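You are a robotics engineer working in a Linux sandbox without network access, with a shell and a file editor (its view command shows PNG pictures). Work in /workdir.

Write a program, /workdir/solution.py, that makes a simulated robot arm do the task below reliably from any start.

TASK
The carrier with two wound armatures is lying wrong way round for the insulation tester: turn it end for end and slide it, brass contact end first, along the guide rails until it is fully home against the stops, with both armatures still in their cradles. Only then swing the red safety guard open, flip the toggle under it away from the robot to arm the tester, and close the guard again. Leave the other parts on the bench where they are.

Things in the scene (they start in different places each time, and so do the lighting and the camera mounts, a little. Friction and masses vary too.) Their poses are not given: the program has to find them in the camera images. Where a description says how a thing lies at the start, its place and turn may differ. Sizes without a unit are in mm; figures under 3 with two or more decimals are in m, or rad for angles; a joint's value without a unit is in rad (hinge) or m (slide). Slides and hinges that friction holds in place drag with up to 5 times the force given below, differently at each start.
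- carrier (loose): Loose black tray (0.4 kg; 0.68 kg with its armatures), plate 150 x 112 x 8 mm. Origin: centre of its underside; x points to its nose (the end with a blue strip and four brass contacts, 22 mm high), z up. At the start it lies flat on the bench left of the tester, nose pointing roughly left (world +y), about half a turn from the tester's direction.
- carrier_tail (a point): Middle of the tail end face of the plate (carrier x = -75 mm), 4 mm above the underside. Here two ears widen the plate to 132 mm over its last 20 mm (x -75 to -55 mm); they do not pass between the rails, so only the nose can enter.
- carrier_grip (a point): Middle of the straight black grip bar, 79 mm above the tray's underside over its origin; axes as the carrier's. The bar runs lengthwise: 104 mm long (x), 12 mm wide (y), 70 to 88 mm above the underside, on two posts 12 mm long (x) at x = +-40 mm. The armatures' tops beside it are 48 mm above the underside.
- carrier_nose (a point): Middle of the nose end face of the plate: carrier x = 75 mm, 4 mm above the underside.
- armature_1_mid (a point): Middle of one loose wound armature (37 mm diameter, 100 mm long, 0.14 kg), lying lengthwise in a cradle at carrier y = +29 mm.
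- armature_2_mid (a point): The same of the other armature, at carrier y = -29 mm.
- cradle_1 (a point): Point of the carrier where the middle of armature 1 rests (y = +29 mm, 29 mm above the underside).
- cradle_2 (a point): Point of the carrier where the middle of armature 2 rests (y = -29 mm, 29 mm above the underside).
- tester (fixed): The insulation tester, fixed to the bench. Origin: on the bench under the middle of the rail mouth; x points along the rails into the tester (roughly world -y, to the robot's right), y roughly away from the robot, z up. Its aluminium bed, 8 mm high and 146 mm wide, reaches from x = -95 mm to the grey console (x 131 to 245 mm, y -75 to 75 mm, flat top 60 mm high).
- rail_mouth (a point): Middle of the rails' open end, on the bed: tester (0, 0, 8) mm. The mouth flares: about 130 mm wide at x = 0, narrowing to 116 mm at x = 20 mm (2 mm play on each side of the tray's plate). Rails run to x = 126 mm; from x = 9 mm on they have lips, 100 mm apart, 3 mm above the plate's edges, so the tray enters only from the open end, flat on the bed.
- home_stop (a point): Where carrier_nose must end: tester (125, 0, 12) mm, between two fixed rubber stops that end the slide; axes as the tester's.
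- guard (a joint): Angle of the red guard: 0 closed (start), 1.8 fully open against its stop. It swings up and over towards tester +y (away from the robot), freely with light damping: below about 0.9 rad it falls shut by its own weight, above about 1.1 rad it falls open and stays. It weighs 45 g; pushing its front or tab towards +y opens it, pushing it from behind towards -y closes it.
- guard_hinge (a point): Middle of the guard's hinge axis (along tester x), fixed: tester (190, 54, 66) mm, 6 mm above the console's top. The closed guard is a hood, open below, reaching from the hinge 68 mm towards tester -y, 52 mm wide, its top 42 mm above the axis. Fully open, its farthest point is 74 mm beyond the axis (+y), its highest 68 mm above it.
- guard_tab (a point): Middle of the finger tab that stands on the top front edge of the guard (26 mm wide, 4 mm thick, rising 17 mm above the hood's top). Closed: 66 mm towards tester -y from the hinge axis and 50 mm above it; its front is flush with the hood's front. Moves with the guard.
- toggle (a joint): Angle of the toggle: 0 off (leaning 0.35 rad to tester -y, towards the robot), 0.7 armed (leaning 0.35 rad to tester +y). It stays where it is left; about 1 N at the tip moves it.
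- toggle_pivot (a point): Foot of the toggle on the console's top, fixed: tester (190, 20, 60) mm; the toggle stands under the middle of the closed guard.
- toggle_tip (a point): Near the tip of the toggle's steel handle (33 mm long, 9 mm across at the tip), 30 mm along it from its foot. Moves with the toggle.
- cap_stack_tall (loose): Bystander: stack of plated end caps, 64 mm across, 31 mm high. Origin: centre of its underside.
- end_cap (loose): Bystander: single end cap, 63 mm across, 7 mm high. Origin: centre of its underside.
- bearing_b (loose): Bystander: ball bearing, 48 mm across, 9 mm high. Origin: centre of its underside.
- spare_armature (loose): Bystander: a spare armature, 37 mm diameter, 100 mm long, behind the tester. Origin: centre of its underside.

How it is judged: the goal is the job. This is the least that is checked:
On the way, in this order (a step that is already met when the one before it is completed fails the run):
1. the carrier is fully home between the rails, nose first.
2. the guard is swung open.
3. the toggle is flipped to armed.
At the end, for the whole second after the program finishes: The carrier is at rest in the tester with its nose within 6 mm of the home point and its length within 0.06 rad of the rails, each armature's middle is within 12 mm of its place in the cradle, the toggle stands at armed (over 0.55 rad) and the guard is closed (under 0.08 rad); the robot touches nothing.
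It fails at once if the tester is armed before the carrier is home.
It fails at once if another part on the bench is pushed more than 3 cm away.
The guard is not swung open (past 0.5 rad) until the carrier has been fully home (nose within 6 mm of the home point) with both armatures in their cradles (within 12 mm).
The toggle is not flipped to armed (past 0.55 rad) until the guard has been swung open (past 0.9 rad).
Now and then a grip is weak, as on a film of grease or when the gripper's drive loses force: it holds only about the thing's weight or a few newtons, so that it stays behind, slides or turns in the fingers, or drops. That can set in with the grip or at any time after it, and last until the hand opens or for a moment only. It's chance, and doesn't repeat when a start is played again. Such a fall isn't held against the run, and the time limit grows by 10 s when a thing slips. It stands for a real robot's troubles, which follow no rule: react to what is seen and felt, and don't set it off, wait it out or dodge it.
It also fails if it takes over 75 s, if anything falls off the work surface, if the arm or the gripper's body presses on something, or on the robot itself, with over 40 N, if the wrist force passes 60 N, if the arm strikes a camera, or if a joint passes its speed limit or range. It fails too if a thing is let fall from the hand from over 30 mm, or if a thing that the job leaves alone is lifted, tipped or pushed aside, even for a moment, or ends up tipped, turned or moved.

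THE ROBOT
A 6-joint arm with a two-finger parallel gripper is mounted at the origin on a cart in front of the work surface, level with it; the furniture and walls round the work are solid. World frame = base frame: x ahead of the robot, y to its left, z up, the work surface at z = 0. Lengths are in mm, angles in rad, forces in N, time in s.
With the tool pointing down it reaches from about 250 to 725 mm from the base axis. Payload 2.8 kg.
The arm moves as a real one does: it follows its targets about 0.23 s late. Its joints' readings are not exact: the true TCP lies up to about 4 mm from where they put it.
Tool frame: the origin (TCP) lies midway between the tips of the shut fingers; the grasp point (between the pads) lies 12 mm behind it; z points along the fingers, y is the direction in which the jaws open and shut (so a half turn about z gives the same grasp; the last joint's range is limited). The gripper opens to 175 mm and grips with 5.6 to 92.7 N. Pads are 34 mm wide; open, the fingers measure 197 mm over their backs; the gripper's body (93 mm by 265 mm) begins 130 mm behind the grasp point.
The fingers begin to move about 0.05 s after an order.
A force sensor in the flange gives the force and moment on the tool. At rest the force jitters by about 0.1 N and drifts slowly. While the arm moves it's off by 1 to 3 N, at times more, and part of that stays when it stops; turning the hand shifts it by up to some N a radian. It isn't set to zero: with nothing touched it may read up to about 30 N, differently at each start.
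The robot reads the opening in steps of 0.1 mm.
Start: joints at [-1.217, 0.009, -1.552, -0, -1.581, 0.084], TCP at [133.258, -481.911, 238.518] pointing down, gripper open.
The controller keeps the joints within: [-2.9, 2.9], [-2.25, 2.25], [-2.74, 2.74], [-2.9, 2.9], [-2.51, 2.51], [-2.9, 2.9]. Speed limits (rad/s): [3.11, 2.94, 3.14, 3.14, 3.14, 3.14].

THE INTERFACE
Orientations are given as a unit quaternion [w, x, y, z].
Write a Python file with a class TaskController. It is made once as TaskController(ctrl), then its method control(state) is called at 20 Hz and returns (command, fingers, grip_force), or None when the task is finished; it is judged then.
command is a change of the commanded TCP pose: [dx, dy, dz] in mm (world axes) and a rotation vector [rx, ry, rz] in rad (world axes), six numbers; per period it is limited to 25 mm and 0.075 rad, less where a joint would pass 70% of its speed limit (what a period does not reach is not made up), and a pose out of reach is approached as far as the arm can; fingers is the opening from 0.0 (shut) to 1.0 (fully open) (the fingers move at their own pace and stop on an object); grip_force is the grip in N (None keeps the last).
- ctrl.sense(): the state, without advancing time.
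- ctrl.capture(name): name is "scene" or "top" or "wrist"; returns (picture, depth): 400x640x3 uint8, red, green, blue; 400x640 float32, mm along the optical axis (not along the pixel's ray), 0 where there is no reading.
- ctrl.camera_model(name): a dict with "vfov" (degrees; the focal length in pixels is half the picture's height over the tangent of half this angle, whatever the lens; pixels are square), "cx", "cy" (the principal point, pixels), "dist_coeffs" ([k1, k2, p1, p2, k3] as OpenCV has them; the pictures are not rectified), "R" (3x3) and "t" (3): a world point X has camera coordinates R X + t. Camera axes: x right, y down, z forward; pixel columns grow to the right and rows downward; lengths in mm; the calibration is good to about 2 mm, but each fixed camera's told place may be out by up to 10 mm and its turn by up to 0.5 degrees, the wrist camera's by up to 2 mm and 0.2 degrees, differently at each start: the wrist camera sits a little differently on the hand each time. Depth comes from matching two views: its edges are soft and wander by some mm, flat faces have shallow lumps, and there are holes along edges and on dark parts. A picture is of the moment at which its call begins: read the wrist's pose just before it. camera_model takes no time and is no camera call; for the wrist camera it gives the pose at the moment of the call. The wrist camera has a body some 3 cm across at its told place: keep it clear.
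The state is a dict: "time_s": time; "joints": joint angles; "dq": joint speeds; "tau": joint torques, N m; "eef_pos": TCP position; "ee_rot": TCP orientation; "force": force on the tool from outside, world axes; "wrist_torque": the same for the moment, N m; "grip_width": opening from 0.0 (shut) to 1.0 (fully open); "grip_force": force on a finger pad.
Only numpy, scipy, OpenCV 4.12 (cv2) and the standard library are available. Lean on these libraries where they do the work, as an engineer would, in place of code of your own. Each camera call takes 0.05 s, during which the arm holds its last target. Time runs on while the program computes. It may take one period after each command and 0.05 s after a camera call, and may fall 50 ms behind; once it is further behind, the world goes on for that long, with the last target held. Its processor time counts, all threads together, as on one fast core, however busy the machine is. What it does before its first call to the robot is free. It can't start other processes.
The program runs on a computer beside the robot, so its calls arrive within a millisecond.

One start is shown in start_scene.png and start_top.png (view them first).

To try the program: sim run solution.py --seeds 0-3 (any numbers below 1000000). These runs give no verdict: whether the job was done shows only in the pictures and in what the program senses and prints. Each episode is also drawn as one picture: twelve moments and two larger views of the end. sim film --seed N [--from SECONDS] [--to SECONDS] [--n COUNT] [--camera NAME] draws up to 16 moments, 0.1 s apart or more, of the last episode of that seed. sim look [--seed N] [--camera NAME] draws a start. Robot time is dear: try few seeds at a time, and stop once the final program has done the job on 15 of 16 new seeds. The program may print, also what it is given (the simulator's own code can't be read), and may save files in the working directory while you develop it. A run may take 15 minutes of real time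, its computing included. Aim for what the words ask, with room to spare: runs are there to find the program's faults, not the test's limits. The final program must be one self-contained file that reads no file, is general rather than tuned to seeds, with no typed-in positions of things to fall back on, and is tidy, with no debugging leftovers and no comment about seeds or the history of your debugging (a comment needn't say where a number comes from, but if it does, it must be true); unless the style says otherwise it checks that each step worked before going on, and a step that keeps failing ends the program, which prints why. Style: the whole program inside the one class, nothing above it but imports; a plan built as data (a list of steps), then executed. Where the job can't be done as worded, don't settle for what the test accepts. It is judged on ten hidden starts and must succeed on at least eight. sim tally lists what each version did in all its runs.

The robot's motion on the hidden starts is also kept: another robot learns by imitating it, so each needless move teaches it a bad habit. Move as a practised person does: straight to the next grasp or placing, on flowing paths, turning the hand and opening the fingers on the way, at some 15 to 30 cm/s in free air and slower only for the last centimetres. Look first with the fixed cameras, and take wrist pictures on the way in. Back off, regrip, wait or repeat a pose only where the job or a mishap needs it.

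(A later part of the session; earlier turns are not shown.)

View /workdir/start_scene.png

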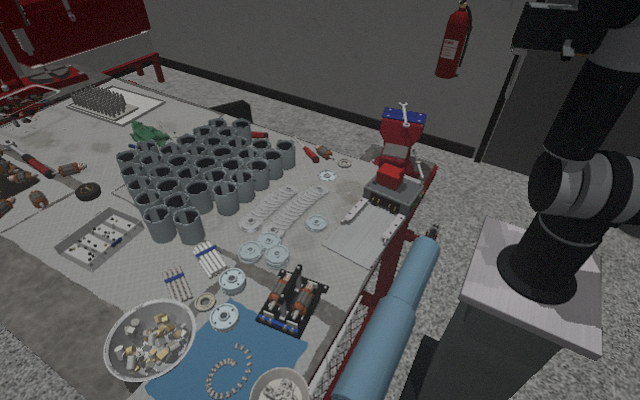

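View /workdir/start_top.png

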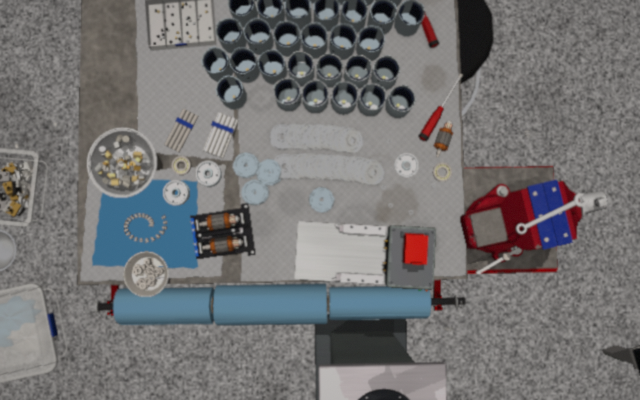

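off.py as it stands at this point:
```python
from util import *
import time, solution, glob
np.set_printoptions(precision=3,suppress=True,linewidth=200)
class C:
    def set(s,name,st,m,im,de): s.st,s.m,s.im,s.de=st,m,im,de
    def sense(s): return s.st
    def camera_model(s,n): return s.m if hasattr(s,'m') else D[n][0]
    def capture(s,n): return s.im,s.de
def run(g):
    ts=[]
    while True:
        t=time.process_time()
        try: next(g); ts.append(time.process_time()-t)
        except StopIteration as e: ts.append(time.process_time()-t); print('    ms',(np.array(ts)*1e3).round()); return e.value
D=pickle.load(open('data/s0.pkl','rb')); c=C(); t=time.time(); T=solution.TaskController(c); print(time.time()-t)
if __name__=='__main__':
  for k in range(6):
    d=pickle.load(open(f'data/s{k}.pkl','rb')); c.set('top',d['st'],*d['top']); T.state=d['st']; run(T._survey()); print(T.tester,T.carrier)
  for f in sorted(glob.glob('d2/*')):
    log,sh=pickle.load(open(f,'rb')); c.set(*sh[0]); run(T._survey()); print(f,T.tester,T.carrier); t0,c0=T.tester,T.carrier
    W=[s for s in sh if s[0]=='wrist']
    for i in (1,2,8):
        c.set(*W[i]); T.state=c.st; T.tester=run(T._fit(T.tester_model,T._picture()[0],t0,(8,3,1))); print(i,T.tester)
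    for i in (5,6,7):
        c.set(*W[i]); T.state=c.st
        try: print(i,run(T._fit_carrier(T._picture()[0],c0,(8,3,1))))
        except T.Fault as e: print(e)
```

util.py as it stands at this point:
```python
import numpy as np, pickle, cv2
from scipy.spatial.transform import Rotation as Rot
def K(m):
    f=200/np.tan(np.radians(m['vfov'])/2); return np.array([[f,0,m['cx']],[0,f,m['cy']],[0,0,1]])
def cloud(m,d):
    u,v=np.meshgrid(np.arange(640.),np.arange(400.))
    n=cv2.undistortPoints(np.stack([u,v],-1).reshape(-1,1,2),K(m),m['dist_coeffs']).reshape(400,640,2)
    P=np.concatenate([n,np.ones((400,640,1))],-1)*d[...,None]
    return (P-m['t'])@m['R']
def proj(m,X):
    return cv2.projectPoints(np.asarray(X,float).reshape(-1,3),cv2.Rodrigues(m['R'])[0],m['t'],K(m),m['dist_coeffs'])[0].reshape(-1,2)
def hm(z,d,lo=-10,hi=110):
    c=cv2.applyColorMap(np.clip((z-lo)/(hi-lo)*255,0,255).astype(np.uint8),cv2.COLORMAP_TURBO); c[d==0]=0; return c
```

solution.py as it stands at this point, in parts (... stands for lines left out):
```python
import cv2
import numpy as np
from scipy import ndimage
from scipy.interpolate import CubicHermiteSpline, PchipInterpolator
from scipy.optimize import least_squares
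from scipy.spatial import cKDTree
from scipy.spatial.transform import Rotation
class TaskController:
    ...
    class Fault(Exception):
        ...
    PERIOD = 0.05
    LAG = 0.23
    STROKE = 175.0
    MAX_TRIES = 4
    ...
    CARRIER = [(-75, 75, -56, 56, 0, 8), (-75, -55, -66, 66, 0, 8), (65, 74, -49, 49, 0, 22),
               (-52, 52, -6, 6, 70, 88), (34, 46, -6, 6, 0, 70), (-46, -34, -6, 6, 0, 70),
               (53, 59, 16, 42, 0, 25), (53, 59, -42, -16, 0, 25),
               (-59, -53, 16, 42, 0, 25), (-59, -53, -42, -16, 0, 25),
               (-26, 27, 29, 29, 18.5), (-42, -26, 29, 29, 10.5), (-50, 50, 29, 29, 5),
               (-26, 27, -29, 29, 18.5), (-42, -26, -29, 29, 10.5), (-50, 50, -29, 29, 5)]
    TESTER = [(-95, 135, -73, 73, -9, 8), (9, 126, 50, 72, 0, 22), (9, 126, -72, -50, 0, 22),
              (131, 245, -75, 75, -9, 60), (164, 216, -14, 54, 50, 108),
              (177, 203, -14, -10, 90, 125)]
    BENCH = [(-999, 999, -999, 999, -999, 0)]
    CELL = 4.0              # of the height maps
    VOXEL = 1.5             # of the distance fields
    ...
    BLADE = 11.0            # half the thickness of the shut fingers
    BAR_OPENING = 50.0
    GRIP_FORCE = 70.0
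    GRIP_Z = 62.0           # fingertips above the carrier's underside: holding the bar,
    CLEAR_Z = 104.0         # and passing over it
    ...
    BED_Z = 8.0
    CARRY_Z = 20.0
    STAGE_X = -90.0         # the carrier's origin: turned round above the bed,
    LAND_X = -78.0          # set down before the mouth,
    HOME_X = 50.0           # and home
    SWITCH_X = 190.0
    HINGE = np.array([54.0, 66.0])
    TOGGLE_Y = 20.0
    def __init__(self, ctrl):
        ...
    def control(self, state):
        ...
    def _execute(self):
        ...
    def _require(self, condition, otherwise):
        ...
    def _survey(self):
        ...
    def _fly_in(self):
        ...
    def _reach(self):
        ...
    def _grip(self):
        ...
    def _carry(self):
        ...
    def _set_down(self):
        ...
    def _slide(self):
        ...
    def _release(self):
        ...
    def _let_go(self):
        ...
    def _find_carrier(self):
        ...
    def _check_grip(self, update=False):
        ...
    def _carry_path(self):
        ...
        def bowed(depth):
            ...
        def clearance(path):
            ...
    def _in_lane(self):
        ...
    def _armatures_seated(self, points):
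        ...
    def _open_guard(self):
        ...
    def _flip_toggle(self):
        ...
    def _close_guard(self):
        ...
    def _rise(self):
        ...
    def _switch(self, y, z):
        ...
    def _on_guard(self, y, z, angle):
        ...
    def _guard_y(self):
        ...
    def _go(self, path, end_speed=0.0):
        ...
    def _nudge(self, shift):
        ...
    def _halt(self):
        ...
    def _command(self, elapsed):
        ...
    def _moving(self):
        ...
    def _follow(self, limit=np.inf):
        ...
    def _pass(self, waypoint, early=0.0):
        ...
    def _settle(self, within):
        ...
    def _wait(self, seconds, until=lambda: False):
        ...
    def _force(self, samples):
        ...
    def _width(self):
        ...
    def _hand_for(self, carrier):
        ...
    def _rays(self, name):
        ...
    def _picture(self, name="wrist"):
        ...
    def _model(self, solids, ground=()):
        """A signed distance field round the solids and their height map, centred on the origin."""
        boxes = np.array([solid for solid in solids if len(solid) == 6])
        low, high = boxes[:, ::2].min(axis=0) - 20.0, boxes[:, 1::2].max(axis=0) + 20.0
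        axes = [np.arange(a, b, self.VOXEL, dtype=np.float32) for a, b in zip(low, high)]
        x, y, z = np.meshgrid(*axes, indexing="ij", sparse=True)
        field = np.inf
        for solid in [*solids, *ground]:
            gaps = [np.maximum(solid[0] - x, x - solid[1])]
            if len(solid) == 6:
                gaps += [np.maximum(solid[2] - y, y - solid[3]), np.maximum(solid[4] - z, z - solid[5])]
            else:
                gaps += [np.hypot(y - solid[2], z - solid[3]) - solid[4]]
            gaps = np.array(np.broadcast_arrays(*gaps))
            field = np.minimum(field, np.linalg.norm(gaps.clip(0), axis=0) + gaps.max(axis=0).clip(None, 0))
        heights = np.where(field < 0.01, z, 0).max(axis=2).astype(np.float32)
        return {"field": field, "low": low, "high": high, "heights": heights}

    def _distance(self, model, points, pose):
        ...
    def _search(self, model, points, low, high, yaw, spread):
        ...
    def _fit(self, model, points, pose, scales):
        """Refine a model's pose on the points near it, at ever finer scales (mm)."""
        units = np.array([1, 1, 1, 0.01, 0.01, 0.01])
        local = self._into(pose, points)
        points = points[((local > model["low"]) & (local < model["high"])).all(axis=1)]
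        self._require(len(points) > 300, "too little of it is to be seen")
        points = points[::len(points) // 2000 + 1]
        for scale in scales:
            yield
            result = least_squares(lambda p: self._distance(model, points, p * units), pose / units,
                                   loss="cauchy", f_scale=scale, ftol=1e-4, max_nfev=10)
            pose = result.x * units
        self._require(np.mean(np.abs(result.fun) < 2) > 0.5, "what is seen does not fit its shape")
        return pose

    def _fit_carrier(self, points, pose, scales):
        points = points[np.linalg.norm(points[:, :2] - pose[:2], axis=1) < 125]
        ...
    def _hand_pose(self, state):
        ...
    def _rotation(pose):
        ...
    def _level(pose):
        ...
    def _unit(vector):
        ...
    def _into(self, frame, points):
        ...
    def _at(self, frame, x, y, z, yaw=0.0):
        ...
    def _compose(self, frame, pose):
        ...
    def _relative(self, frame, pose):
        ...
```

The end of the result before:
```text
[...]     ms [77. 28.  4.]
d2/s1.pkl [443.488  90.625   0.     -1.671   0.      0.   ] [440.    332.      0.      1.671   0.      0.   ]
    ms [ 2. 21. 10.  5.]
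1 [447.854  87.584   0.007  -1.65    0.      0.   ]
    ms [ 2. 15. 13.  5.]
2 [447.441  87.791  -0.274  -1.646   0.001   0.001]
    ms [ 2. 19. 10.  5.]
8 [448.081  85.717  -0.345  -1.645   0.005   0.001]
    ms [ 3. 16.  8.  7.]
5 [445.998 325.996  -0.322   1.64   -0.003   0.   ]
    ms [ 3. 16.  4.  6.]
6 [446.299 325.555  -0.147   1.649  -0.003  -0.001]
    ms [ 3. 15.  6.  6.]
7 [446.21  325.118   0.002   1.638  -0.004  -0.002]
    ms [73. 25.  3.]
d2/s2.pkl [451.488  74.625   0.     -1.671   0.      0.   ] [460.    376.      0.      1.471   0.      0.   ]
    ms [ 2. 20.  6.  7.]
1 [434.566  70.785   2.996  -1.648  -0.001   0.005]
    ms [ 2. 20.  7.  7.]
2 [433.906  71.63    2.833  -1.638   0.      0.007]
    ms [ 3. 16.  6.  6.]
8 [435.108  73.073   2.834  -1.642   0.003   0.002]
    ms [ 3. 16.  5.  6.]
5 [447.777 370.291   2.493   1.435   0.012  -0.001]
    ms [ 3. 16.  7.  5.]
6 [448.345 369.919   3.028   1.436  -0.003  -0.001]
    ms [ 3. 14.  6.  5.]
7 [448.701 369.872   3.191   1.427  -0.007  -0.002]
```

```bash
cd /workdir; python3 - <<'E'
s=open('solution.py').read()
s=s.replace('''        return {"field": field, "low": low, "high": high, "heights": heights}''','''        edges = ndimage.morphological_gradient(heights, size=7) > 4
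        return {"field": field, "low": low, "high": high, "heights": heights, "edges": edges}''')
s=s.replace('''        points = points[::len(points) // 2000 + 1]
        for scale in scales:
            yield
            result = least_squares(lambda p: self._distance(model, points, p * units), pose / units,
                                   loss="cauchy", f_scale=scale, ftol=1e-4, max_nfev=10)
''','''        for scale in scales:
            yield
            # Flat faces say little about the place, so most of the sample lies along the edges.
            cells = (self._into(pose, points) - model["low"])[:, :2] / self.VOXEL
            edge = ndimage.map_coordinates(model["edges"], cells.T, order=0)
            sample = np.vstack([part[::len(part) // count + 1]
                                for part, count in ((points[edge], 3500), (points[~edge], 800))])
            result = least_squares(lambda p: self._distance(model, sample, p * units), pose / units,
                                   loss="cauchy", f_scale=scale, ftol=1e-5, max_nfev=10)
''')
open('solution.py','w').write(s)
E
OMP_NUM_THREADS=1 OPENBLAS_NUM_THREADS=1 python3 off.py | tail -42
cat > dbg.py <<'E'


import pickle, os, time
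_Base=TaskController
class _Ctrl:
    def __init__(s,c,o): s.c=c; s.o=o
    def sense(s): return s.c.sense()
    def camera_model(s,n): return s.c.camera_model(n)
    def capture(s,n):
        st=s.c.sense(); m=s.c.camera_model(n); r=s.c.capture(n); s.o.shots.append((n,st,m)+tuple(r)); return r
class TaskController(_Base):
    def __init__(s,ctrl):
        s.shots=[]; s.log=[]; s.step=''; s.inj=None
        np.set_printoptions(precision=3,suppress=True,linewidth=200)
        super().__init__(_Ctrl(ctrl,s))
        def wrap(n,f):
            def g():
                s.step=n; s.t_step=s.state['time_s']; s.marks.append('%s@%.1f'%(n.split()[0],s.state['time_s']))
                yield from f()
            return g
        s.marks=[]
        s.plan=[(n,wrap(n,a),r and wrap('remedy',r),b) for n,a,r,b in s.plan]
    def _fit(s,model,points,pose,scales):
        t=s.state['time_s']; h=s.hand
        r=yield from super()._fit(model,points,pose,scales)
        if model is s.tester_model: print('%.2f T'%t,r)
        else: print('%.2f C'%t,'inT',s._relative(s.tester,r),'inH',s._relative(h,r))
        return r
    def control(s,st):
        r=super().control(st)
        s.log.append((s.step,st,s.hand.copy(),s.target.copy(),None if s.tester is None else s.tester.copy()))
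        if r is None or st['time_s']>70:
            print(' '.join(s.marks))
            n='logs/%s_%d.pkl'%(time.strftime('%H%M%S'),round(s.tester[0]*100)); print(n)
            pickle.dump((s.log,s.shots),open(n,'wb')); return None
        return s.inject(r)
    def inject(s,r): return r
E
mkdir -p logs; cat solution.py dbg.py > dev.py; sim run dev.py --seeds 0
```

```text
    ms [71. 25.  3.]
d2/s0.pkl [440.     59.      0.     -1.571   0.      0.   ] [440.    356.      0.      1.271   0.      0.   ]
    ms [ 2. 21. 20. 13.]
1 [432.289  68.407   3.982  -1.545   0.003   0.008]
    ms [ 2. 23. 17. 18.]
2 [432.411  68.511   3.742  -1.548   0.004   0.006]
    ms [ 2. 28. 25. 23.]
8 [432.955  67.248   3.413  -1.551   0.004   0.005]
    ms [ 3. 19. 11.  9.]
5 [434.913 364.443   3.445   1.27    0.004  -0.001]
    ms [ 3. 21. 10. 13.]
6 [434.994 363.89    3.734   1.269  -0.003   0.   ]
    ms [ 3. 20. 10. 15.]
7 [435.125 363.382   3.787   1.267  -0.004  -0.   ]
    ms [68. 24.  3.]
d2/s1.pkl [443.488  90.625   0.     -1.671   0.      0.   ] [440.    332.      0.      1.671   0.      0.   ]
    ms [ 2. 17. 21. 21.]
1 [447.674  87.857   0.041  -1.649   0.002   0.   ]
    ms [ 2. 17. 12. 19.]
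2 [447.539  87.795  -0.331  -1.642   0.003   0.003]
    ms [ 2. 15. 14. 19.]
8 [447.845  85.558  -0.389  -1.644   0.006   0.001]
    ms [ 3. 24. 12. 18.]
5 [445.902 326.136  -0.269   1.641  -0.003  -0.   ]
    ms [ 3. 21.  8. 14.]
6 [446.353 325.737  -0.159   1.645  -0.004   0.   ]
    ms [ 3. 22. 14. 12.]
7 [446.151 325.077   0.006   1.641  -0.005  -0.003]
    ms [75. 26.  3.]
d2/s2.pkl [451.488  74.625   0.     -1.671   0.      0.   ] [460.    376.      0.      1.471   0.      0.   ]
    ms [ 2. 26. 29. 24.]
1 [434.404  71.989   2.943  -1.644   0.002   0.009]
    ms [ 2. 29. 18. 14.]
2 [434.538  72.006   2.77   -1.645   0.002   0.008]
    ms [ 2. 21. 10. 12.]
8 [435.091  73.008   2.836  -1.647   0.004   0.002]
    ms [ 3. 17. 12. 10.]
5 [447.709 370.246   2.418   1.434   0.014  -0.002]
    ms [ 3. 21. 10. 17.]
6 [448.278 369.999   3.088   1.432  -0.003  -0.001]
    ms [ 4. 24. 17. 20.]
7 [448.653 369.752   3.12    1.428  -0.007  -0.001]
seed 0: ran (22.27 s, 0.07 s of it while the program computed)
  peaks (forces smoothed over 0.04 s; joint_speed as a share of its limit): {'wrist_N': 15.21, 'joint_speed': 0.44}
  printed:
    2.27 T [437.276  61.814   2.287  -1.56    0.004   0.005]
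    3.42 C inT [-212.756   28.014   -1.106   -2.978   -0.001    0.009] inH [ 107.503  -24.219 -166.706    0.191   -0.004    0.004]
    5.52 C inT [-211.118   27.628   16.135   -3.02    -0.007    0.007] inH [ -0.831  -0.093 -62.86    0.004  -0.009   0.002]
    8.07 C inT [-93.903  -3.394  21.993   0.085  -0.014  -0.004] inH [ -0.68   -0.136 -62.876   0.007  -0.01    0.002]
    8.22 T [438.61   60.744   2.082  -1.567   0.005   0.005]
    12.62 C inT [50.43  -0.306  8.127  0.008 -0.004 -0.003] inH [ -2.606  -0.603 -65.14    0.007   0.001   0.001]
    Done: carrier home, tester armed, guard closed
    survey@0.0 fly@0.2 reach@3.6 grip@4.6 turn@4.9 set@8.0 slide@9.7 release@12.5 open@12.8 flip@15.7 close@18.6
    logs/080419_43861.pkl
seed 0 drawn, picture: /workdir/pics/film_10_0.png
1 run
```

View /workdir/pics/film_10_0.png

```bash
cd /workdir; cat > lg.py <<'E'
from util import *
import sys,solution
np.set_printoptions(precision=1,suppress=True,linewidth=200,floatmode='fixed')
T=solution.TaskController.__new__(solution.TaskController)
log,shots=pickle.load(open(sys.argv[1],'rb')); a,b,k=float(sys.argv[2]),float(sys.argv[3]),int(sys.argv[4])
te=log[-1][4]; R=T._rotation(te)
for n,st,h,t,_ in log[::k]:
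    if a<=st['time_s']<=b:
        x=T._relative(te,t);y=T._relative(te,h)
        print('%-7s %.2f'%(n[:7],st['time_s']),x[:3],y[:3],'%.2f'%y[3],'F',(st['force']-log[0][1]['force'])@R,'w %.1f g %.0f'%(st['grip_width']*175,st['grip_force']))
E
python3 lg.py logs/080419_43861.pkl 3 23 2
```

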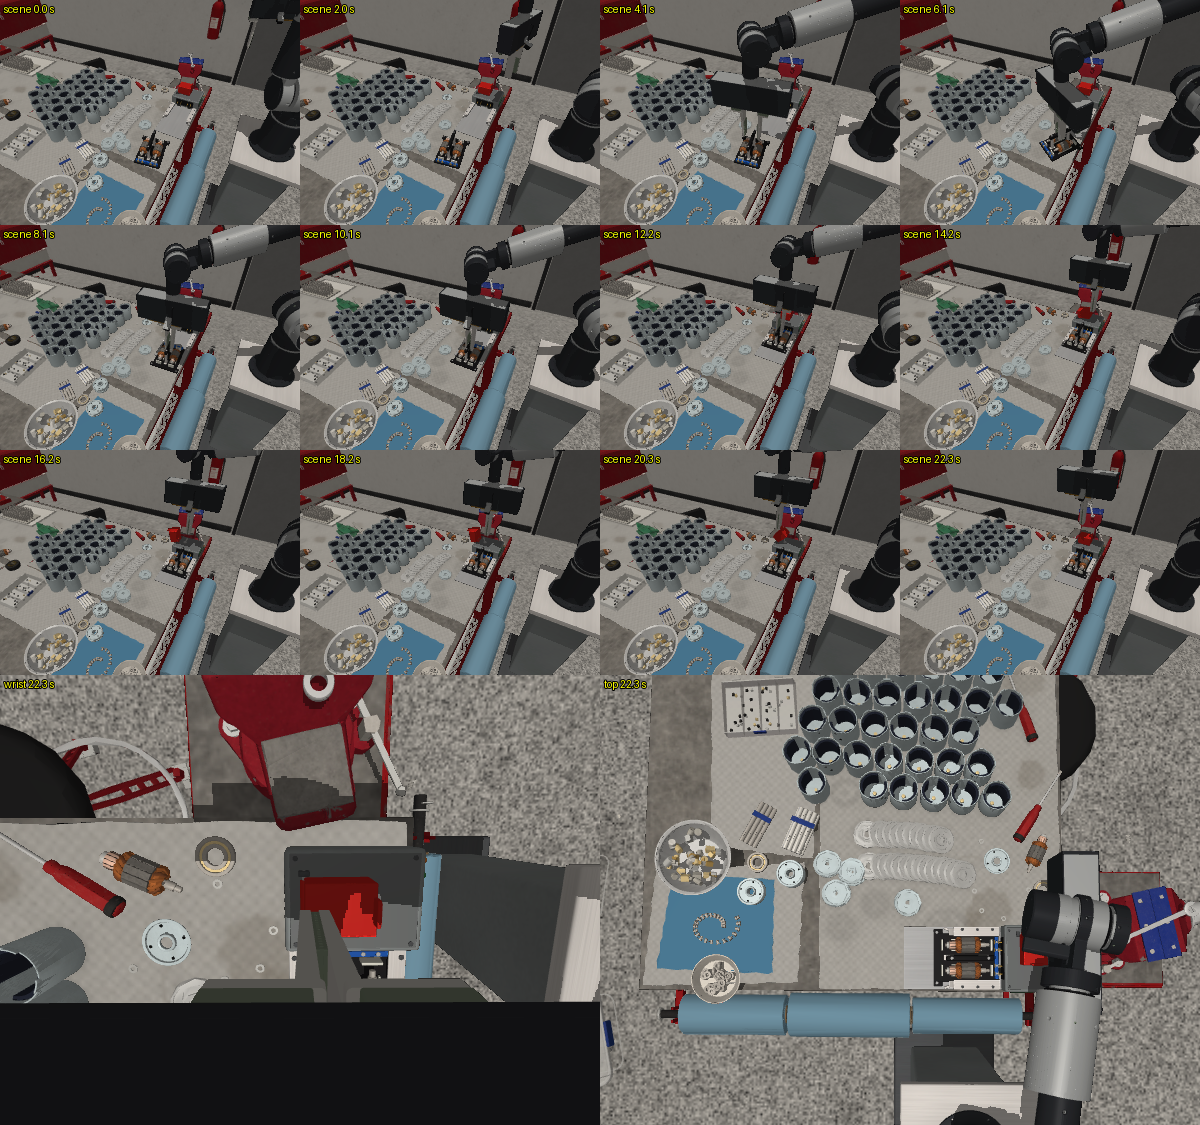

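```text
fly ove 3.07 [-91.7  -4.4 169.2] [-33.2 -22.8 180.3] 2.67 F [ 17.3 -11.1   0.6] w 50.1 g 0
fly ove 3.17 [-114.6    2.6  163.9] [-53.7 -16.7 177.2] 2.82 F [ 19.2 -10.7  -0.6] w 50.1 g 0
fly ove 3.27 [-129.4    7.3  159.4] [-76.2  -9.8 173.4] 2.97 F [19.8 -8.2  1.2] w 50.1 g 0
fly ove 3.37 [-145.0   12.2  152.9] [-98.3  -3.3 168.7] 3.08 F [20.9 -7.6  0.2] w 50.1 g 0
fly ove 3.52 [-168.6   19.7  140.7] [-125.0    4.5  161.1] -3.10 F [19.4 -5.9 -0.6] w 50.1 g 0
reach f 3.62 [-184.1   24.0  131.5] [-138.5    8.9  156.1] -3.07 F [22.6 -7.2 -0.1] w 50.1 g 0
reach f 3.72 [-200.8   25.7  119.8] [-154.9   14.9  149.0] -3.04 F [21.5 -6.1  0.6] w 50.1 g 0
reach f 3.82 [-212.6   25.9  108.0] [-172.1   19.8  139.3] -3.01 F [21.2 -4.1  0.5] w 50.1 g 0
reach f 3.92 [-214.4   25.8   97.9] [-188.6   22.8  128.3] -2.99 F [20.7 -4.8 -0.5] w 50.1 g 0
reach f 4.02 [-214.3   25.7   87.4] [-202.0   24.1  116.7] -2.98 F [19.3 -5.7  0.5] w 50.1 g 0
reach f 4.12 [-214.3   25.7   77.1] [-209.8   25.4  106.3] -2.97 F [21.3 -4.8  0.3] w 50.1 g 0
reach f 4.22 [-214.2   25.6   68.4] [-213.3   26.8   96.6] -2.97 F [21.1 -4.4  1.3] w 50.1 g 0
reach f 4.32 [-214.2   25.6   62.5] [-213.7   26.5   85.7] -2.97 F [20.8 -5.2  0.0] w 50.1 g 0
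reach f 4.42 [-214.2   25.6   60.8] [-213.7   26.0   75.7] -2.97 F [20.7 -5.6  0.0] w 50.1 g 0
reach f 4.52 [-214.2   25.6   60.8] [-213.7   25.7   68.2] -2.97 F [21.2 -5.3 -0.5] w 50.1 g 0
grip th 4.62 [-214.2   25.6   60.8] [-213.8   25.6   64.1] -2.97 F [21.6 -5.6 -0.2] w 50.1 g 0
grip th 4.72 [-214.2   25.6   60.8] [-214.0   25.7   62.5] -2.97 F [21.1 -5.3  0.3] w 44.5 g 0
grip th 4.82 [-214.2   25.6   60.8] [-214.2   25.8   62.0] -2.97 F [21.2 -5.3  0.2] w 22.6 g 0
turn th 4.92 [-214.2   25.6   63.3] [-214.3   26.0   61.8] -2.97 F [20.6 -4.5  4.0] w 11.7 g 70
turn th 5.02 [-214.2   25.6   68.9] [-214.4   26.0   61.8] -2.97 F [21.3 -4.7  3.7] w 11.7 g 70
turn th 5.12 [-214.2   25.7   75.0] [-214.4   26.0   61.8] -2.97 F [20.4 -3.3  2.5] w 11.7 g 70
turn th 5.22 [-214.3   25.7   79.1] [-212.9   23.8   62.6] -2.97 F [22.2 -5.8 -7.5] w 11.7 g 70
turn th 5.32 [-211.7   23.9   80.6] [-212.7   23.6   67.8] -2.97 F [21.6 -5.4 -7.7] w 11.7 g 70
turn th 5.42 [-204.8   19.2   81.8] [-213.7   25.1   74.3] -2.98 F [20.5 -4.9 -6.5] w 11.7 g 70
turn th 5.52 [-197.6   14.2   82.4] [-213.5   24.7   78.9] -3.02 F [21.3 -5.5 -5.5] w 11.7 g 70
turn th 5.67 [-190.5    9.5   82.6] [-208.8   20.2   82.6] 3.14 F [20.2 -6.3 -5.5] w 11.7 g 70
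turn th 5.77 [-183.4    5.0   82.6] [-203.8   16.6   83.3] 3.04 F [19.7 -7.1 -6.5] w 11.7 g 70
turn th 5.87 [-176.5    0.7   82.7] [-197.5   12.3   83.7] 2.91 F [19.5 -8.5 -6.1] w 11.7 g 70
turn th 5.97 [-169.8   -3.1   82.8] [-190.5    7.6   84.0] 2.77 F [18.0 -9.1 -5.1] w 11.7 g 70
turn th 6.07 [-163.2   -6.6   82.8] [-183.4    3.0   84.2] 2.63 F [ 16.0 -11.0  -5.8] w 11.7 g 70
turn th 6.17 [-157.4   -9.4   82.9] [-176.4   -1.3   84.3] 2.48 F [ 15.6 -12.6  -5.7] w 11.7 g 70
turn th 6.27 [-152.1  -11.6   82.9] [-169.7   -5.2   84.5] 2.34 F [ 14.6 -13.5  -6.4] w 11.7 g 70
turn th 6.37 [-146.9  -13.6   82.9] [-163.4   -8.4   84.6] 2.20 F [ 12.9 -13.4  -6.5] w 11.7 g 70
turn th 6.47 [-141.9  -15.0   83.0] [-157.7  -11.0   84.6] 2.06 F [ 11.2 -13.9  -6.2] w 11.7 g 70
turn th 6.57 [-137.1  -15.7   83.0] [-152.3  -13.1   84.6] 1.93 F [ 10.3 -13.8  -6.9] w 11.7 g 70
turn th 6.67 [-132.5  -16.3   83.0] [-147.2  -14.8   84.7] 1.80 F [  8.2 -12.0  -6.7] w 11.7 g 70
turn th 6.77 [-128.1  -16.6   83.1] [-142.3  -15.9   84.7] 1.67 F [  7.1 -12.6  -6.8] w 11.7 g 70
turn th 6.87 [-123.9  -16.6   83.1] [-137.6  -16.7   84.7] 1.54 F [  5.1 -11.9  -5.7] w 11.7 g 70
turn th 6.97 [-119.8  -15.9   83.1] [-133.1  -17.1   84.8] 1.41 F [  4.3 -11.5  -6.4] w 11.7 g 70
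turn th 7.07 [-115.9  -14.9   83.1] [-128.8  -17.2   84.8] 1.28 F [  3.0 -10.6  -6.1] w 11.7 g 70
turn th 7.17 [-112.2  -13.8   83.1] [-124.6  -16.8   84.8] 1.15 F [ 1.1 -9.1 -5.3] w 11.7 g 70
turn th 7.27 [-108.4  -12.2   83.1] [-120.7  -16.1   84.8] 1.02 F [ 0.6 -8.9 -6.7] w 11.7 g 70
turn th 7.37 [-104.8  -10.3   83.1] [-116.8  -15.1   84.8] 0.89 F [ 0.1 -6.7 -6.5] w 11.7 g 70
turn th 7.47 [-101.7   -8.5   83.2] [-113.0  -13.7   84.9] 0.75 F [-0.4 -5.9 -6.6] w 11.7 g 70
turn th 7.57 [-98.8  -6.7  83.2] [-109.3  -12.2   84.9] 0.62 F [-0.6 -3.9 -7.0] w 11.7 g 70
turn th 7.67 [-95.8  -4.7  83.2] [-105.8  -10.8   84.9] 0.50 F [-0.8 -3.2 -7.5] w 11.7 g 70
turn th 7.77 [-93.3  -3.0  83.2] [-102.4   -9.6   84.9] 0.38 F [-0.8 -1.7 -6.5] w 11.7 g 70
turn th 7.87 [-91.8  -1.9  83.2] [-99.3  -8.0  85.0] 0.26 F [-0.3 -0.1 -6.2] w 11.7 g 70
turn th 7.97 [-91.6  -1.7  83.2] [-96.7  -6.2  85.0] 0.16 F [ 0.1  0.7 -6.5] w 11.7 g 70
set it  8.07 [-91.6  -1.7  83.2] [-94.7  -4.9  85.0] 0.09 F [-0.1  1.5 -6.5] w 11.7 g 70
set it  8.22 [-91.6  -1.7  83.2] [-93.3  -3.9  84.9] 0.03 F [ 0.5  1.4 -6.1] w 11.7 g 70
set it  8.32 [-91.4  -1.7  83.0] [-92.8  -3.0  84.5] 0.02 F [ 0.4  2.2 -6.3] w 11.7 g 70
set it  8.42 [-90.0  -1.5  81.8] [-92.2  -2.5  84.0] 0.01 F [ 0.5  2.2 -6.3] w 11.7 g 70
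set it  8.52 [-87.6  -1.1  79.8] [-91.7  -2.1  83.6] 0.01 F [ 0.5  1.9 -6.7] w 11.7 g 70
set it  8.62 [-84.7  -0.6  77.4] [-90.9  -1.1  83.3] 0.01 F [ 1.2  1.9 -6.5] w 11.7 g 70
set it  8.72 [-81.9  -0.2  74.9] [-89.5   0.4  82.6] 0.01 F [ 0.4  2.9 -5.4] w 11.7 g 70
set it  8.82 [-79.4   0.2  72.9] [-86.8   0.3  80.1] 0.00 F [ 0.2  2.2 -6.9] w 11.7 g 70
set it  8.92 [-77.9   0.4  71.6] [-83.7   0.0  77.2] 0.00 F [ 0.8  2.2 -6.2] w 11.7 g 70
set it  9.02 [-77.7   0.5  71.4] [-81.1   0.1  74.8] 0.00 F [ 0.9  2.4 -6.3] w 11.7 g 70
set it  9.12 [-77.7   0.5  71.4] [-79.1   0.3  73.2] 0.00 F [ 1.3  2.3 -6.7] w 11.7 g 70
set it  9.22 [-77.7   0.5  71.4] [-78.2   0.4  72.3] -0.00 F [ 1.3  2.4 -6.4] w 11.7 g 70
set it  9.32 [-77.7   0.5  70.9] [-77.9   0.5  72.0] -0.00 F [ 0.8  2.6 -6.5] w 11.7 g 70
set it  9.42 [-77.7   0.5  70.4] [-77.8   0.5  71.8] 0.00 F [ 0.6  2.6 -6.3] w 11.7 g 70
set it  9.52 [-77.7   0.5  69.9] [-77.8   0.5  71.5] 0.00 F [ 0.9  2.5 -6.3] w 11.7 g 70
set it  9.62 [-77.6   0.5  69.4] [-77.7   0.5  71.0] 0.00 F [ 0.8  2.7 -6.2] w 11.7 g 70
slide i 9.72 [-75.8   0.5  69.4] [-77.7   0.4  70.5] 0.00 F [ 1.0  2.4 -6.3] w 11.7 g 70
slide i 9.82 [-71.6   0.5  69.4] [-77.5   0.4  70.1] 0.00 F [-0.4  1.1 -1.3] w 11.7 g 70
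slide i 9.92 [-66.6   0.5  69.7] [-76.7   0.7  70.1] 0.00 F [-6.1 -1.1  8.8] w 11.7 g 70
slide i 10.02 [-61.7   0.5  70.6] [-75.0   1.5  70.0] 0.00 F [-8.5 -0.2 11.4] w 11.7 g 70
slide i 10.12 [-56.7   0.5  71.3] [-71.1   2.0  70.1] 0.00 F [-7.1  3.4  7.3] w 11.7 g 70
slide i 10.22 [-51.7   0.5  71.8] [-66.3   2.0  70.1] 0.00 F [-4.8  2.2  3.1] w 11.7 g 70
slide i 10.32 [-46.7   0.5  72.0] [-61.1   2.0  70.1] 0.00 F [-2.0  2.6 -1.0] w 11.7 g 70
slide i 10.42 [-41.7   0.5  72.0] [-55.6   1.2  70.2] -0.00 F [-0.3  2.7 -5.0] w 11.7 g 70
slide i 10.52 [-36.7   0.5  72.0] [-49.8   0.2  70.6] -0.00 F [ 0.7  2.4 -6.8] w 11.7 g 70
slide i 10.62 [-29.9   0.5  72.1] [-44.7   0.3  71.3] -0.00 F [ 0.8  2.8 -6.4] w 11.7 g 70
slide i 10.72 [-20.7   0.5  72.1] [-39.6   0.5  71.8] -0.00 F [ 0.5  2.7 -5.7] w 11.7 g 70
slide i 10.82 [-10.7   0.5  72.2] [-33.5   0.5  72.0] 0.00 F [ 0.5  2.3 -6.6] w 11.7 g 70
slide i 10.92 [-0.7  0.5 72.2] [-25.7   0.5  72.2] 0.00 F [ 0.4  3.2 -6.8] w 11.7 g 70
slide i 11.02 [ 9.3  0.5 72.3] [-16.4   0.5  72.3] 0.00 F [ 0.6  2.9 -6.7] w 11.7 g 70
slide i 11.12 [19.3  0.5 72.3] [-6.6  0.6 72.5] -0.00 F [ 1.1  1.9 -6.9] w 11.7 g 70
slide i 11.22 [29.3  0.5 72.4] [ 3.3  0.7 72.6] -0.00 F [-0.1  1.8 -7.8] w 11.7 g 70
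slide i 11.32 [36.9  0.5 72.4] [13.3  0.6 72.6] -0.00 F [ 1.1  2.1 -6.7] w 11.7 g 70
slide i 11.42 [41.7  0.5 72.5] [23.0  0.6 72.7] -0.00 F [ 1.8  2.5 -7.3] w 11.7 g 70
slide i 11.52 [44.8  0.5 72.5] [31.4  0.6 72.7] -0.00 F [ 1.2  2.5 -6.9] w 11.7 g 70
slide i 11.62 [46.8  0.5 72.5] [37.7  0.6 72.7] -0.00 F [ 1.2  2.2 -6.6] w 11.7 g 70
slide i 11.72 [48.1  0.5 72.5] [42.0  0.5 72.7] -0.00 F [ 1.1  2.6 -6.5] w 11.7 g 70
slide i 11.82 [49.1  0.5 72.5] [44.9  0.5 72.7] -0.00 F [ 1.1  2.8 -6.9] w 11.7 g 70
slide i 11.92 [50.1  0.5 72.5] [46.7  0.5 72.8] 0.00 F [ 0.8  3.2 -6.5] w 11.7 g 70
slide i 12.02 [51.1  0.5 72.5] [48.1  0.5 72.8] 0.00 F [ 0.7  2.9 -7.0] w 11.7 g 70
slide i 12.12 [52.1  0.5 72.5] [49.3  0.5 72.8] 0.00 F [ 0.5  3.1 -6.8] w 11.7 g 70
slide i 12.22 [53.1  0.5 72.5] [50.4  0.5 72.8] 0.00 F [ 0.3  2.5 -6.7] w 11.7 g 70
slide i 12.32 [54.1  0.5 72.5] [51.3  0.4 72.8] 0.00 F [-7.9  1.2 -3.2] w 11.7 g 70
slide i 12.42 [51.4  0.3 72.9] [51.4  0.3 72.9] 0.00 F [-10.6   0.3  -1.3] w 11.7 g 70
release 12.52 [51.4  0.3 72.9] [51.6  0.4 73.0] 0.00 F [-12.1   0.8  -1.1] w 11.7 g 70
release 12.62 [51.4  0.3 73.6] [52.7  0.6 73.3] 0.00 F [0.4 2.8 0.1] w 27.2 g 0
release 12.77 [51.8  0.3 81.6] [52.7  0.4 73.3] -0.00 F [ 0.5  2.8 -0.1] w 35.6 g 0
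open th 12.87 [59.1 -3.7 90.8] [52.8 -0.8 73.8] -0.00 F [ 0.7  2.6 -0.9] w 35.9 g 0
open th 12.97 [ 76.6 -12.6 101.2] [53.0 -1.9 77.7] -0.00 F [ 0.5  3.2 -0.5] w 36.0 g 0
open th 13.07 [ 98.7 -22.5 110.4] [56.6 -3.7 85.5] 0.00 F [-1.6  4.2 -0.7] w 36.0 g 0
open th 13.17 [119.5 -29.2 115.6] [68.6 -7.5 96.6] 0.00 F [-0.8  3.0  0.6] w 36.0 g 0
open th 13.27 [136.9 -30.8 115.4] [ 86.6 -14.1 106.8] 0.00 F [-0.5  2.0  0.1] w 36.0 g 0
open th 13.37 [156.4 -31.7 112.8] [106.1 -20.7 113.8] 0.00 F [0.3 2.3 0.2] w 20.3 g 0
open th 13.47 [174.6 -32.5 109.4] [125.0 -24.9 116.7] 0.00 F [-0.0  2.0  1.2] w 3.1 g 0
open th 13.57 [187.0 -32.9 106.7] [143.8 -28.6 116.2] 0.00 F [0.4 2.4 0.5] w 0.4 g 0
open th 13.67 [190.0 -32.5 106.0] [161.5 -32.5 113.8] -0.00 F [ 0.9  2.6 -0.1] w 0.4 g 0
open th 13.77 [190.0 -26.8 106.0] [176.0 -33.6 111.3] -0.00 F [1.8 2.0 0.7] w 0.4 g 0
open th 13.87 [190.0 -21.6 109.0] [184.4 -33.0 109.3] -0.00 F [1.5 1.4 0.2] w 0.4 g 0
open th 13.97 [190.0 -16.6 118.3] [187.7 -29.5 108.2] -0.00 F [1.1 1.5 0.2] w 0.4 g 0
open th 14.07 [190.0 -10.7 125.4] [189.0 -24.2 109.5] 0.00 F [ 0.1 -0.1  1.0] w 0.4 g 2
open th 14.17 [190.0  -3.9 131.5] [189.9 -19.5 114.7] 0.00 F [-1.0 -0.4  2.1] w 0.4 g 2
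open th 14.27 [190.0   3.5 136.6] [191.1 -13.1 121.8] -0.00 F [ 1.5  1.4 -0.2] w 0.4 g 0
open th 14.37 [190.0  11.4 141.1] [191.3  -6.8 128.2] -0.00 F [ 0.9  1.7 -0.1] w 0.4 g 0
open th 14.47 [190.0  19.7 144.4] [191.0  -0.2 133.6] -0.00 F [1.1 2.2 0.1] w 0.4 g 0
open th 14.57 [190.0  28.4 147.2] [190.7   7.1 138.3] -0.00 F [1.3 2.1 0.2] w 0.4 g 0
open th 14.67 [190.0  37.3 148.4] [190.5  14.9 142.2] -0.00 F [0.9 2.0 0.2] w 0.4 g 0
open th 14.77 [190.0  46.9 148.8] [190.3  23.2 145.3] 0.00 F [0.5 2.3 0.6] w 0.4 g 0
open th 14.87 [190.0  55.0 148.9] [190.3  32.0 147.3] 0.00 F [ 1.0  1.6 -0.6] w 0.4 g 0
open th 14.97 [190.0  62.1 148.0] [190.3  41.0 148.4] 0.00 F [0.9 1.9 0.5] w 0.4 g 0
open th 15.07 [190.0  68.5 146.5] [190.2  49.4 148.6] 0.00 F [0.6 2.1 0.4] w 0.4 g 0
open th 15.17 [190.0  72.7 145.2] [190.2  57.0 148.2] 0.00 F [0.4 1.7 0.2] w 0.4 g 0
open th 15.27 [190.0  73.4 145.0] [190.1  63.4 147.3] 0.00 F [ 0.9  2.7 -0.0] w 0.4 g 0
open th 15.37 [190.0  73.4 145.0] [190.0  67.9 146.1] 0.00 F [ 0.8  2.7 -0.5] w 0.4 g 0
open th 15.47 [190.0  72.3 145.0] [190.0  70.1 145.3] 0.00 F [ 1.0  2.6 -0.4] w 0.4 g 0
open th 15.57 [190.0  64.9 144.6] [190.0  71.3 145.4] 0.00 F [ 1.0  2.6 -0.2] w 0.4 g 0
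flip th 15.67 [190.0  52.5 143.5] [190.1  71.8 145.3] -0.00 F [ 1.1  3.3 -0.1] w 0.4 g 0
flip th 15.82 [190.0  27.1 136.9] [188.9  65.1 144.2] 0.00 F [ 0.6  3.2 -0.1] w 0.4 g 0
flip th 15.92 [190.0   9.6 129.9] [188.6  55.6 142.9] 0.00 F [ 0.6  5.1 -0.2] w 0.4 g 0
flip th 16.02 [190.0  -5.0 121.6] [188.7  38.9 139.4] 0.00 F [1.2 2.7 0.2] w 0.4 g 0
flip th 16.12 [190.0 -13.7 112.6] [188.8  21.8 134.4] 0.00 F [0.8 3.1 0.6] w 0.4 g 0
flip th 16.22 [190.0 -14.9 102.1] [188.9   6.6 127.6] 0.00 F [1.1 2.2 0.4] w 0.4 g 0
flip th 16.32 [190.0 -13.8  87.7] [188.9  -4.6 119.5] 0.00 F [0.7 1.6 0.4] w 0.4 g 0
flip th 16.42 [190.0 -11.3  83.0] [189.1  -9.8 109.7] 0.00 F [1.7 1.7 1.1] w 0.4 g 0
flip th 16.52 [190.0  -5.9  82.0] [189.5 -11.3  98.8] 0.00 F [0.1 2.0 0.2] w 0.4 g 0
flip th 16.62 [190.0  -1.1  82.0] [189.7 -10.9  90.3] 0.00 F [ 1.0  1.9 -0.7] w 0.4 g 0
flip th 16.72 [190.0   3.8  82.0] [190.0  -9.5  84.4] 0.00 F [-0.1  1.7 -0.8] w 0.4 g 0
flip th 16.82 [190.0   7.9  82.0] [190.9  -5.7  82.2] -0.00 F [ 0.6  2.6 -0.4] w 0.4 g 0
flip th 16.92 [190.0  10.4  82.0] [191.3  -0.9  82.1] -0.00 F [1.0 0.6 1.1] w 0.4 g 1
flip th 17.02 [190.0  11.1  82.0] [191.2   4.2  82.2] -0.00 F [1.2 1.1 1.2] w 0.4 g 1
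flip th 17.12 [190.0  12.3  82.0] [190.8   7.6  82.1] -0.00 F [1.4 1.2 1.4] w 0.4 g 1
flip th 17.22 [190.0  13.5  82.0] [190.5   9.6  82.1] -0.00 F [ 1.8  1.0 -0.1] w 0.4 g 1
flip th 17.32 [190.0  14.7  82.0] [190.3  11.0  82.2] -0.00 F [ 1.8  1.0 -0.6] w 0.4 g 1
flip th 17.42 [190.0  15.9  82.0] [190.2  12.4  82.2] 0.00 F [ 1.6  0.6 -1.2] w 0.4 g 1
flip th 17.52 [190.0  17.1  82.0] [190.2  13.3  82.1] 0.00 F [ 1.9 -6.3  1.7] w 0.4 g 4
flip th 17.62 [190.0  15.0  84.1] [190.2  13.6  81.8] -0.00 F [  2.5 -10.6   5.6] w 0.4 g 7
flip th 17.72 [190.0  10.9  89.5] [190.1  13.7  81.9] -0.00 F [  2.4 -12.1   5.0] w 0.4 g 7
flip th 17.82 [190.0   7.8  97.1] [190.1  13.5  82.1] -0.00 F [ 4.0 -7.1 -2.5] w 0.4 g 4
flip th 17.92 [190.0   9.0 108.8] [190.1  13.8  85.7] -0.00 F [ 0.4  1.9 -1.4] w 0.4 g 0
flip th 18.02 [190.0  15.3 127.3] [189.6  11.9  92.4] 0.00 F [ 0.5  1.8 -1.7] w 0.4 g 0
flip th 18.12 [190.0  26.8 139.9] [189.2  10.1 102.7] 0.00 F [ 0.3  1.8 -1.9] w 0.4 g 0
flip th 18.22 [190.0  47.1 149.0] [189.9  14.5 118.0] 0.00 F [ 1.6  1.1 -0.7] w 0.4 g 0
flip th 18.32 [190.0  67.6 149.8] [191.0  24.3 134.0] -0.00 F [1.1 1.2 0.7] w 0.4 g 0
flip th 18.42 [190.0  90.8 148.9] [191.5  39.6 145.4] -0.00 F [0.6 1.0 1.5] w 0.4 g 0
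flip th 18.52 [190.0 112.2 147.5] [191.6  57.9 150.7] -0.00 F [1.0 1.3 0.4] w 0.4 g 0
close t 18.67 [190.0 138.5 139.0] [191.6  88.9 152.1] -0.00 F [ 1.2  3.5 -0.2] w 0.4 g 0
close t 18.77 [190.0 146.0 124.1] [191.5 105.7 150.7] -0.00 F [1.0 0.9 0.5] w 0.4 g 0
close t 18.87 [190.0 145.7 110.1] [191.4 123.6 146.4] -0.00 F [0.0 2.9 1.5] w 0.4 g 0
close t 18.97 [190.0 144.9 103.0] [191.2 136.2 134.7] -0.00 F [ 0.4  3.7 -0.0] w 0.4 g 0
close t 19.07 [190.0 139.9 103.5] [191.0 141.9 121.6] -0.00 F [ 1.1  2.6 -0.3] w 0.4 g 0
close t 19.17 [190.0 134.4 106.7] [190.9 143.9 112.8] -0.00 F [ 0.7  3.6 -0.4] w 0.4 g 0
close t 19.27 [190.0 128.7 115.1] [190.4 141.0 106.9] -0.00 F [ 0.9  2.8 -1.0] w 0.4 g 0
close t 19.37 [190.0 122.4 122.2] [189.8 136.9 106.3] -0.00 F [3.1 6.5 0.8] w 0.4 g 2
close t 19.47 [190.0 115.4 127.9] [189.2 133.7 111.9] 0.00 F [ 1.1  2.9 -0.8] w 0.4 g 0
close t 19.57 [190.0 107.9 132.8] [188.6 127.7 118.9] 0.00 F [ 1.0  3.6 -0.1] w 0.4 g 0
close t 19.67 [190.0  99.9 137.1] [188.9 120.8 125.0] 0.00 F [-0.1  3.1 -0.5] w 0.4 g 0
close t 19.77 [190.0  91.5 140.5] [189.4 113.2 130.2] 0.00 F [0.8 3.6 0.1] w 0.4 g 0
close t 19.87 [190.0  82.9 143.1] [189.8 105.1 134.6] 0.00 F [ 1.6  2.8 -0.5] w 0.4 g 0
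close t 19.97 [190.0  74.0 144.9] [190.0  96.9 138.4] 0.00 F [1.4 3.4 0.3] w 0.4 g 0
close t 20.07 [190.0  64.3 145.1] [190.1  88.3 141.4] 0.00 F [ 0.9  3.7 -0.9] w 0.4 g 0
close t 20.17 [190.0  53.5 144.8] [190.2  79.6 143.6] -0.00 F [1.3 3.3 0.2] w 0.4 g 0
close t 20.27 [190.0  49.6 145.3] [190.1  70.0 144.7] -0.00 F [1.3 3.5 0.0] w 0.4 g 0
close t 20.37 [190.0  48.8 152.4] [190.1  60.0 145.1] -0.00 F [1.5 2.0 0.2] w 0.4 g 0
close t 20.47 [190.0  48.3 163.3] [190.1  53.9 146.4] -0.00 F [ 1.2  2.4 -0.9] w 0.4 g 0
close t 20.57 [190.0  48.0 172.5] [190.1  50.5 150.3] -0.00 F [ 0.9  3.2 -0.6] w 0.4 g 0
close t 20.67 [190.0  48.0 175.0] [189.7  47.7 156.6] -0.00 F [ 0.6  2.6 -1.7] w 0.4 g 0
close t 20.77 [190.0  48.0 175.0] [189.9  48.1 165.5] 0.00 F [0.7 2.0 0.2] w 0.4 g 0
close t 20.87 [190.0  48.0 175.0] [190.0  48.5 171.4] 0.00 F [0.8 2.7 0.1] w 0.4 g 0
```

```bash
cd /workdir; cat > sh.py <<'E'
from util import *
import sys,solution
T=solution.TaskController.__new__(solution.TaskController)
log,shots=pickle.load(open(sys.argv[1],'rb')); te=log[-1][4]
W=[s for s in shots if s[0]=='wrist'][int(sys.argv[2]):]
ims=[]
for s in W:
    P=T._into(te,cloud(s[2],s[4])); a=np.hstack([s[3][:300,160:480,::-1],hm(P[...,2],s[4],0,140)[:300,160:480]]).copy()
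    cv2.putText(a,'%.2f'%s[1]['time_s'],(5,15),0,.5,(0,255,255)); ims.append(a)
    L=P[s[4]>0]; tip=L[(abs(L-[190,20,87])<[10,24,9]).all(1)]
    if len(tip): print(s[1]['time_s'],len(tip),np.percentile(tip,[10,50,90],axis=0).round(1).tolist())
if len(ims)%2: ims.append(ims[0]*0)
cv2.imwrite('a.png',cv2.resize(np.vstack([np.hstack(ims[i:i+2]) for i in range(0,len(ims),2)]),None,fx=1.3,fy=1.3))
E
python3 sh.py logs/080419_43861.pkl 2; sim film --seed 0 --from 13.8 --to 16.8 --n 16 --camera wrist
```

View /workdir/a.png

```text
15.6667 115 [[187.4, 8.4, 79.5], [191.2, 13.1, 86.4], [193.6, 16.5, 92.0]]
18.5667 89 [[187.7, 24.7, 81.8], [191.8, 29.2, 90.1], [194.4, 32.8, 92.4]]
picture: /workdir/pics/part_0_0.png
```

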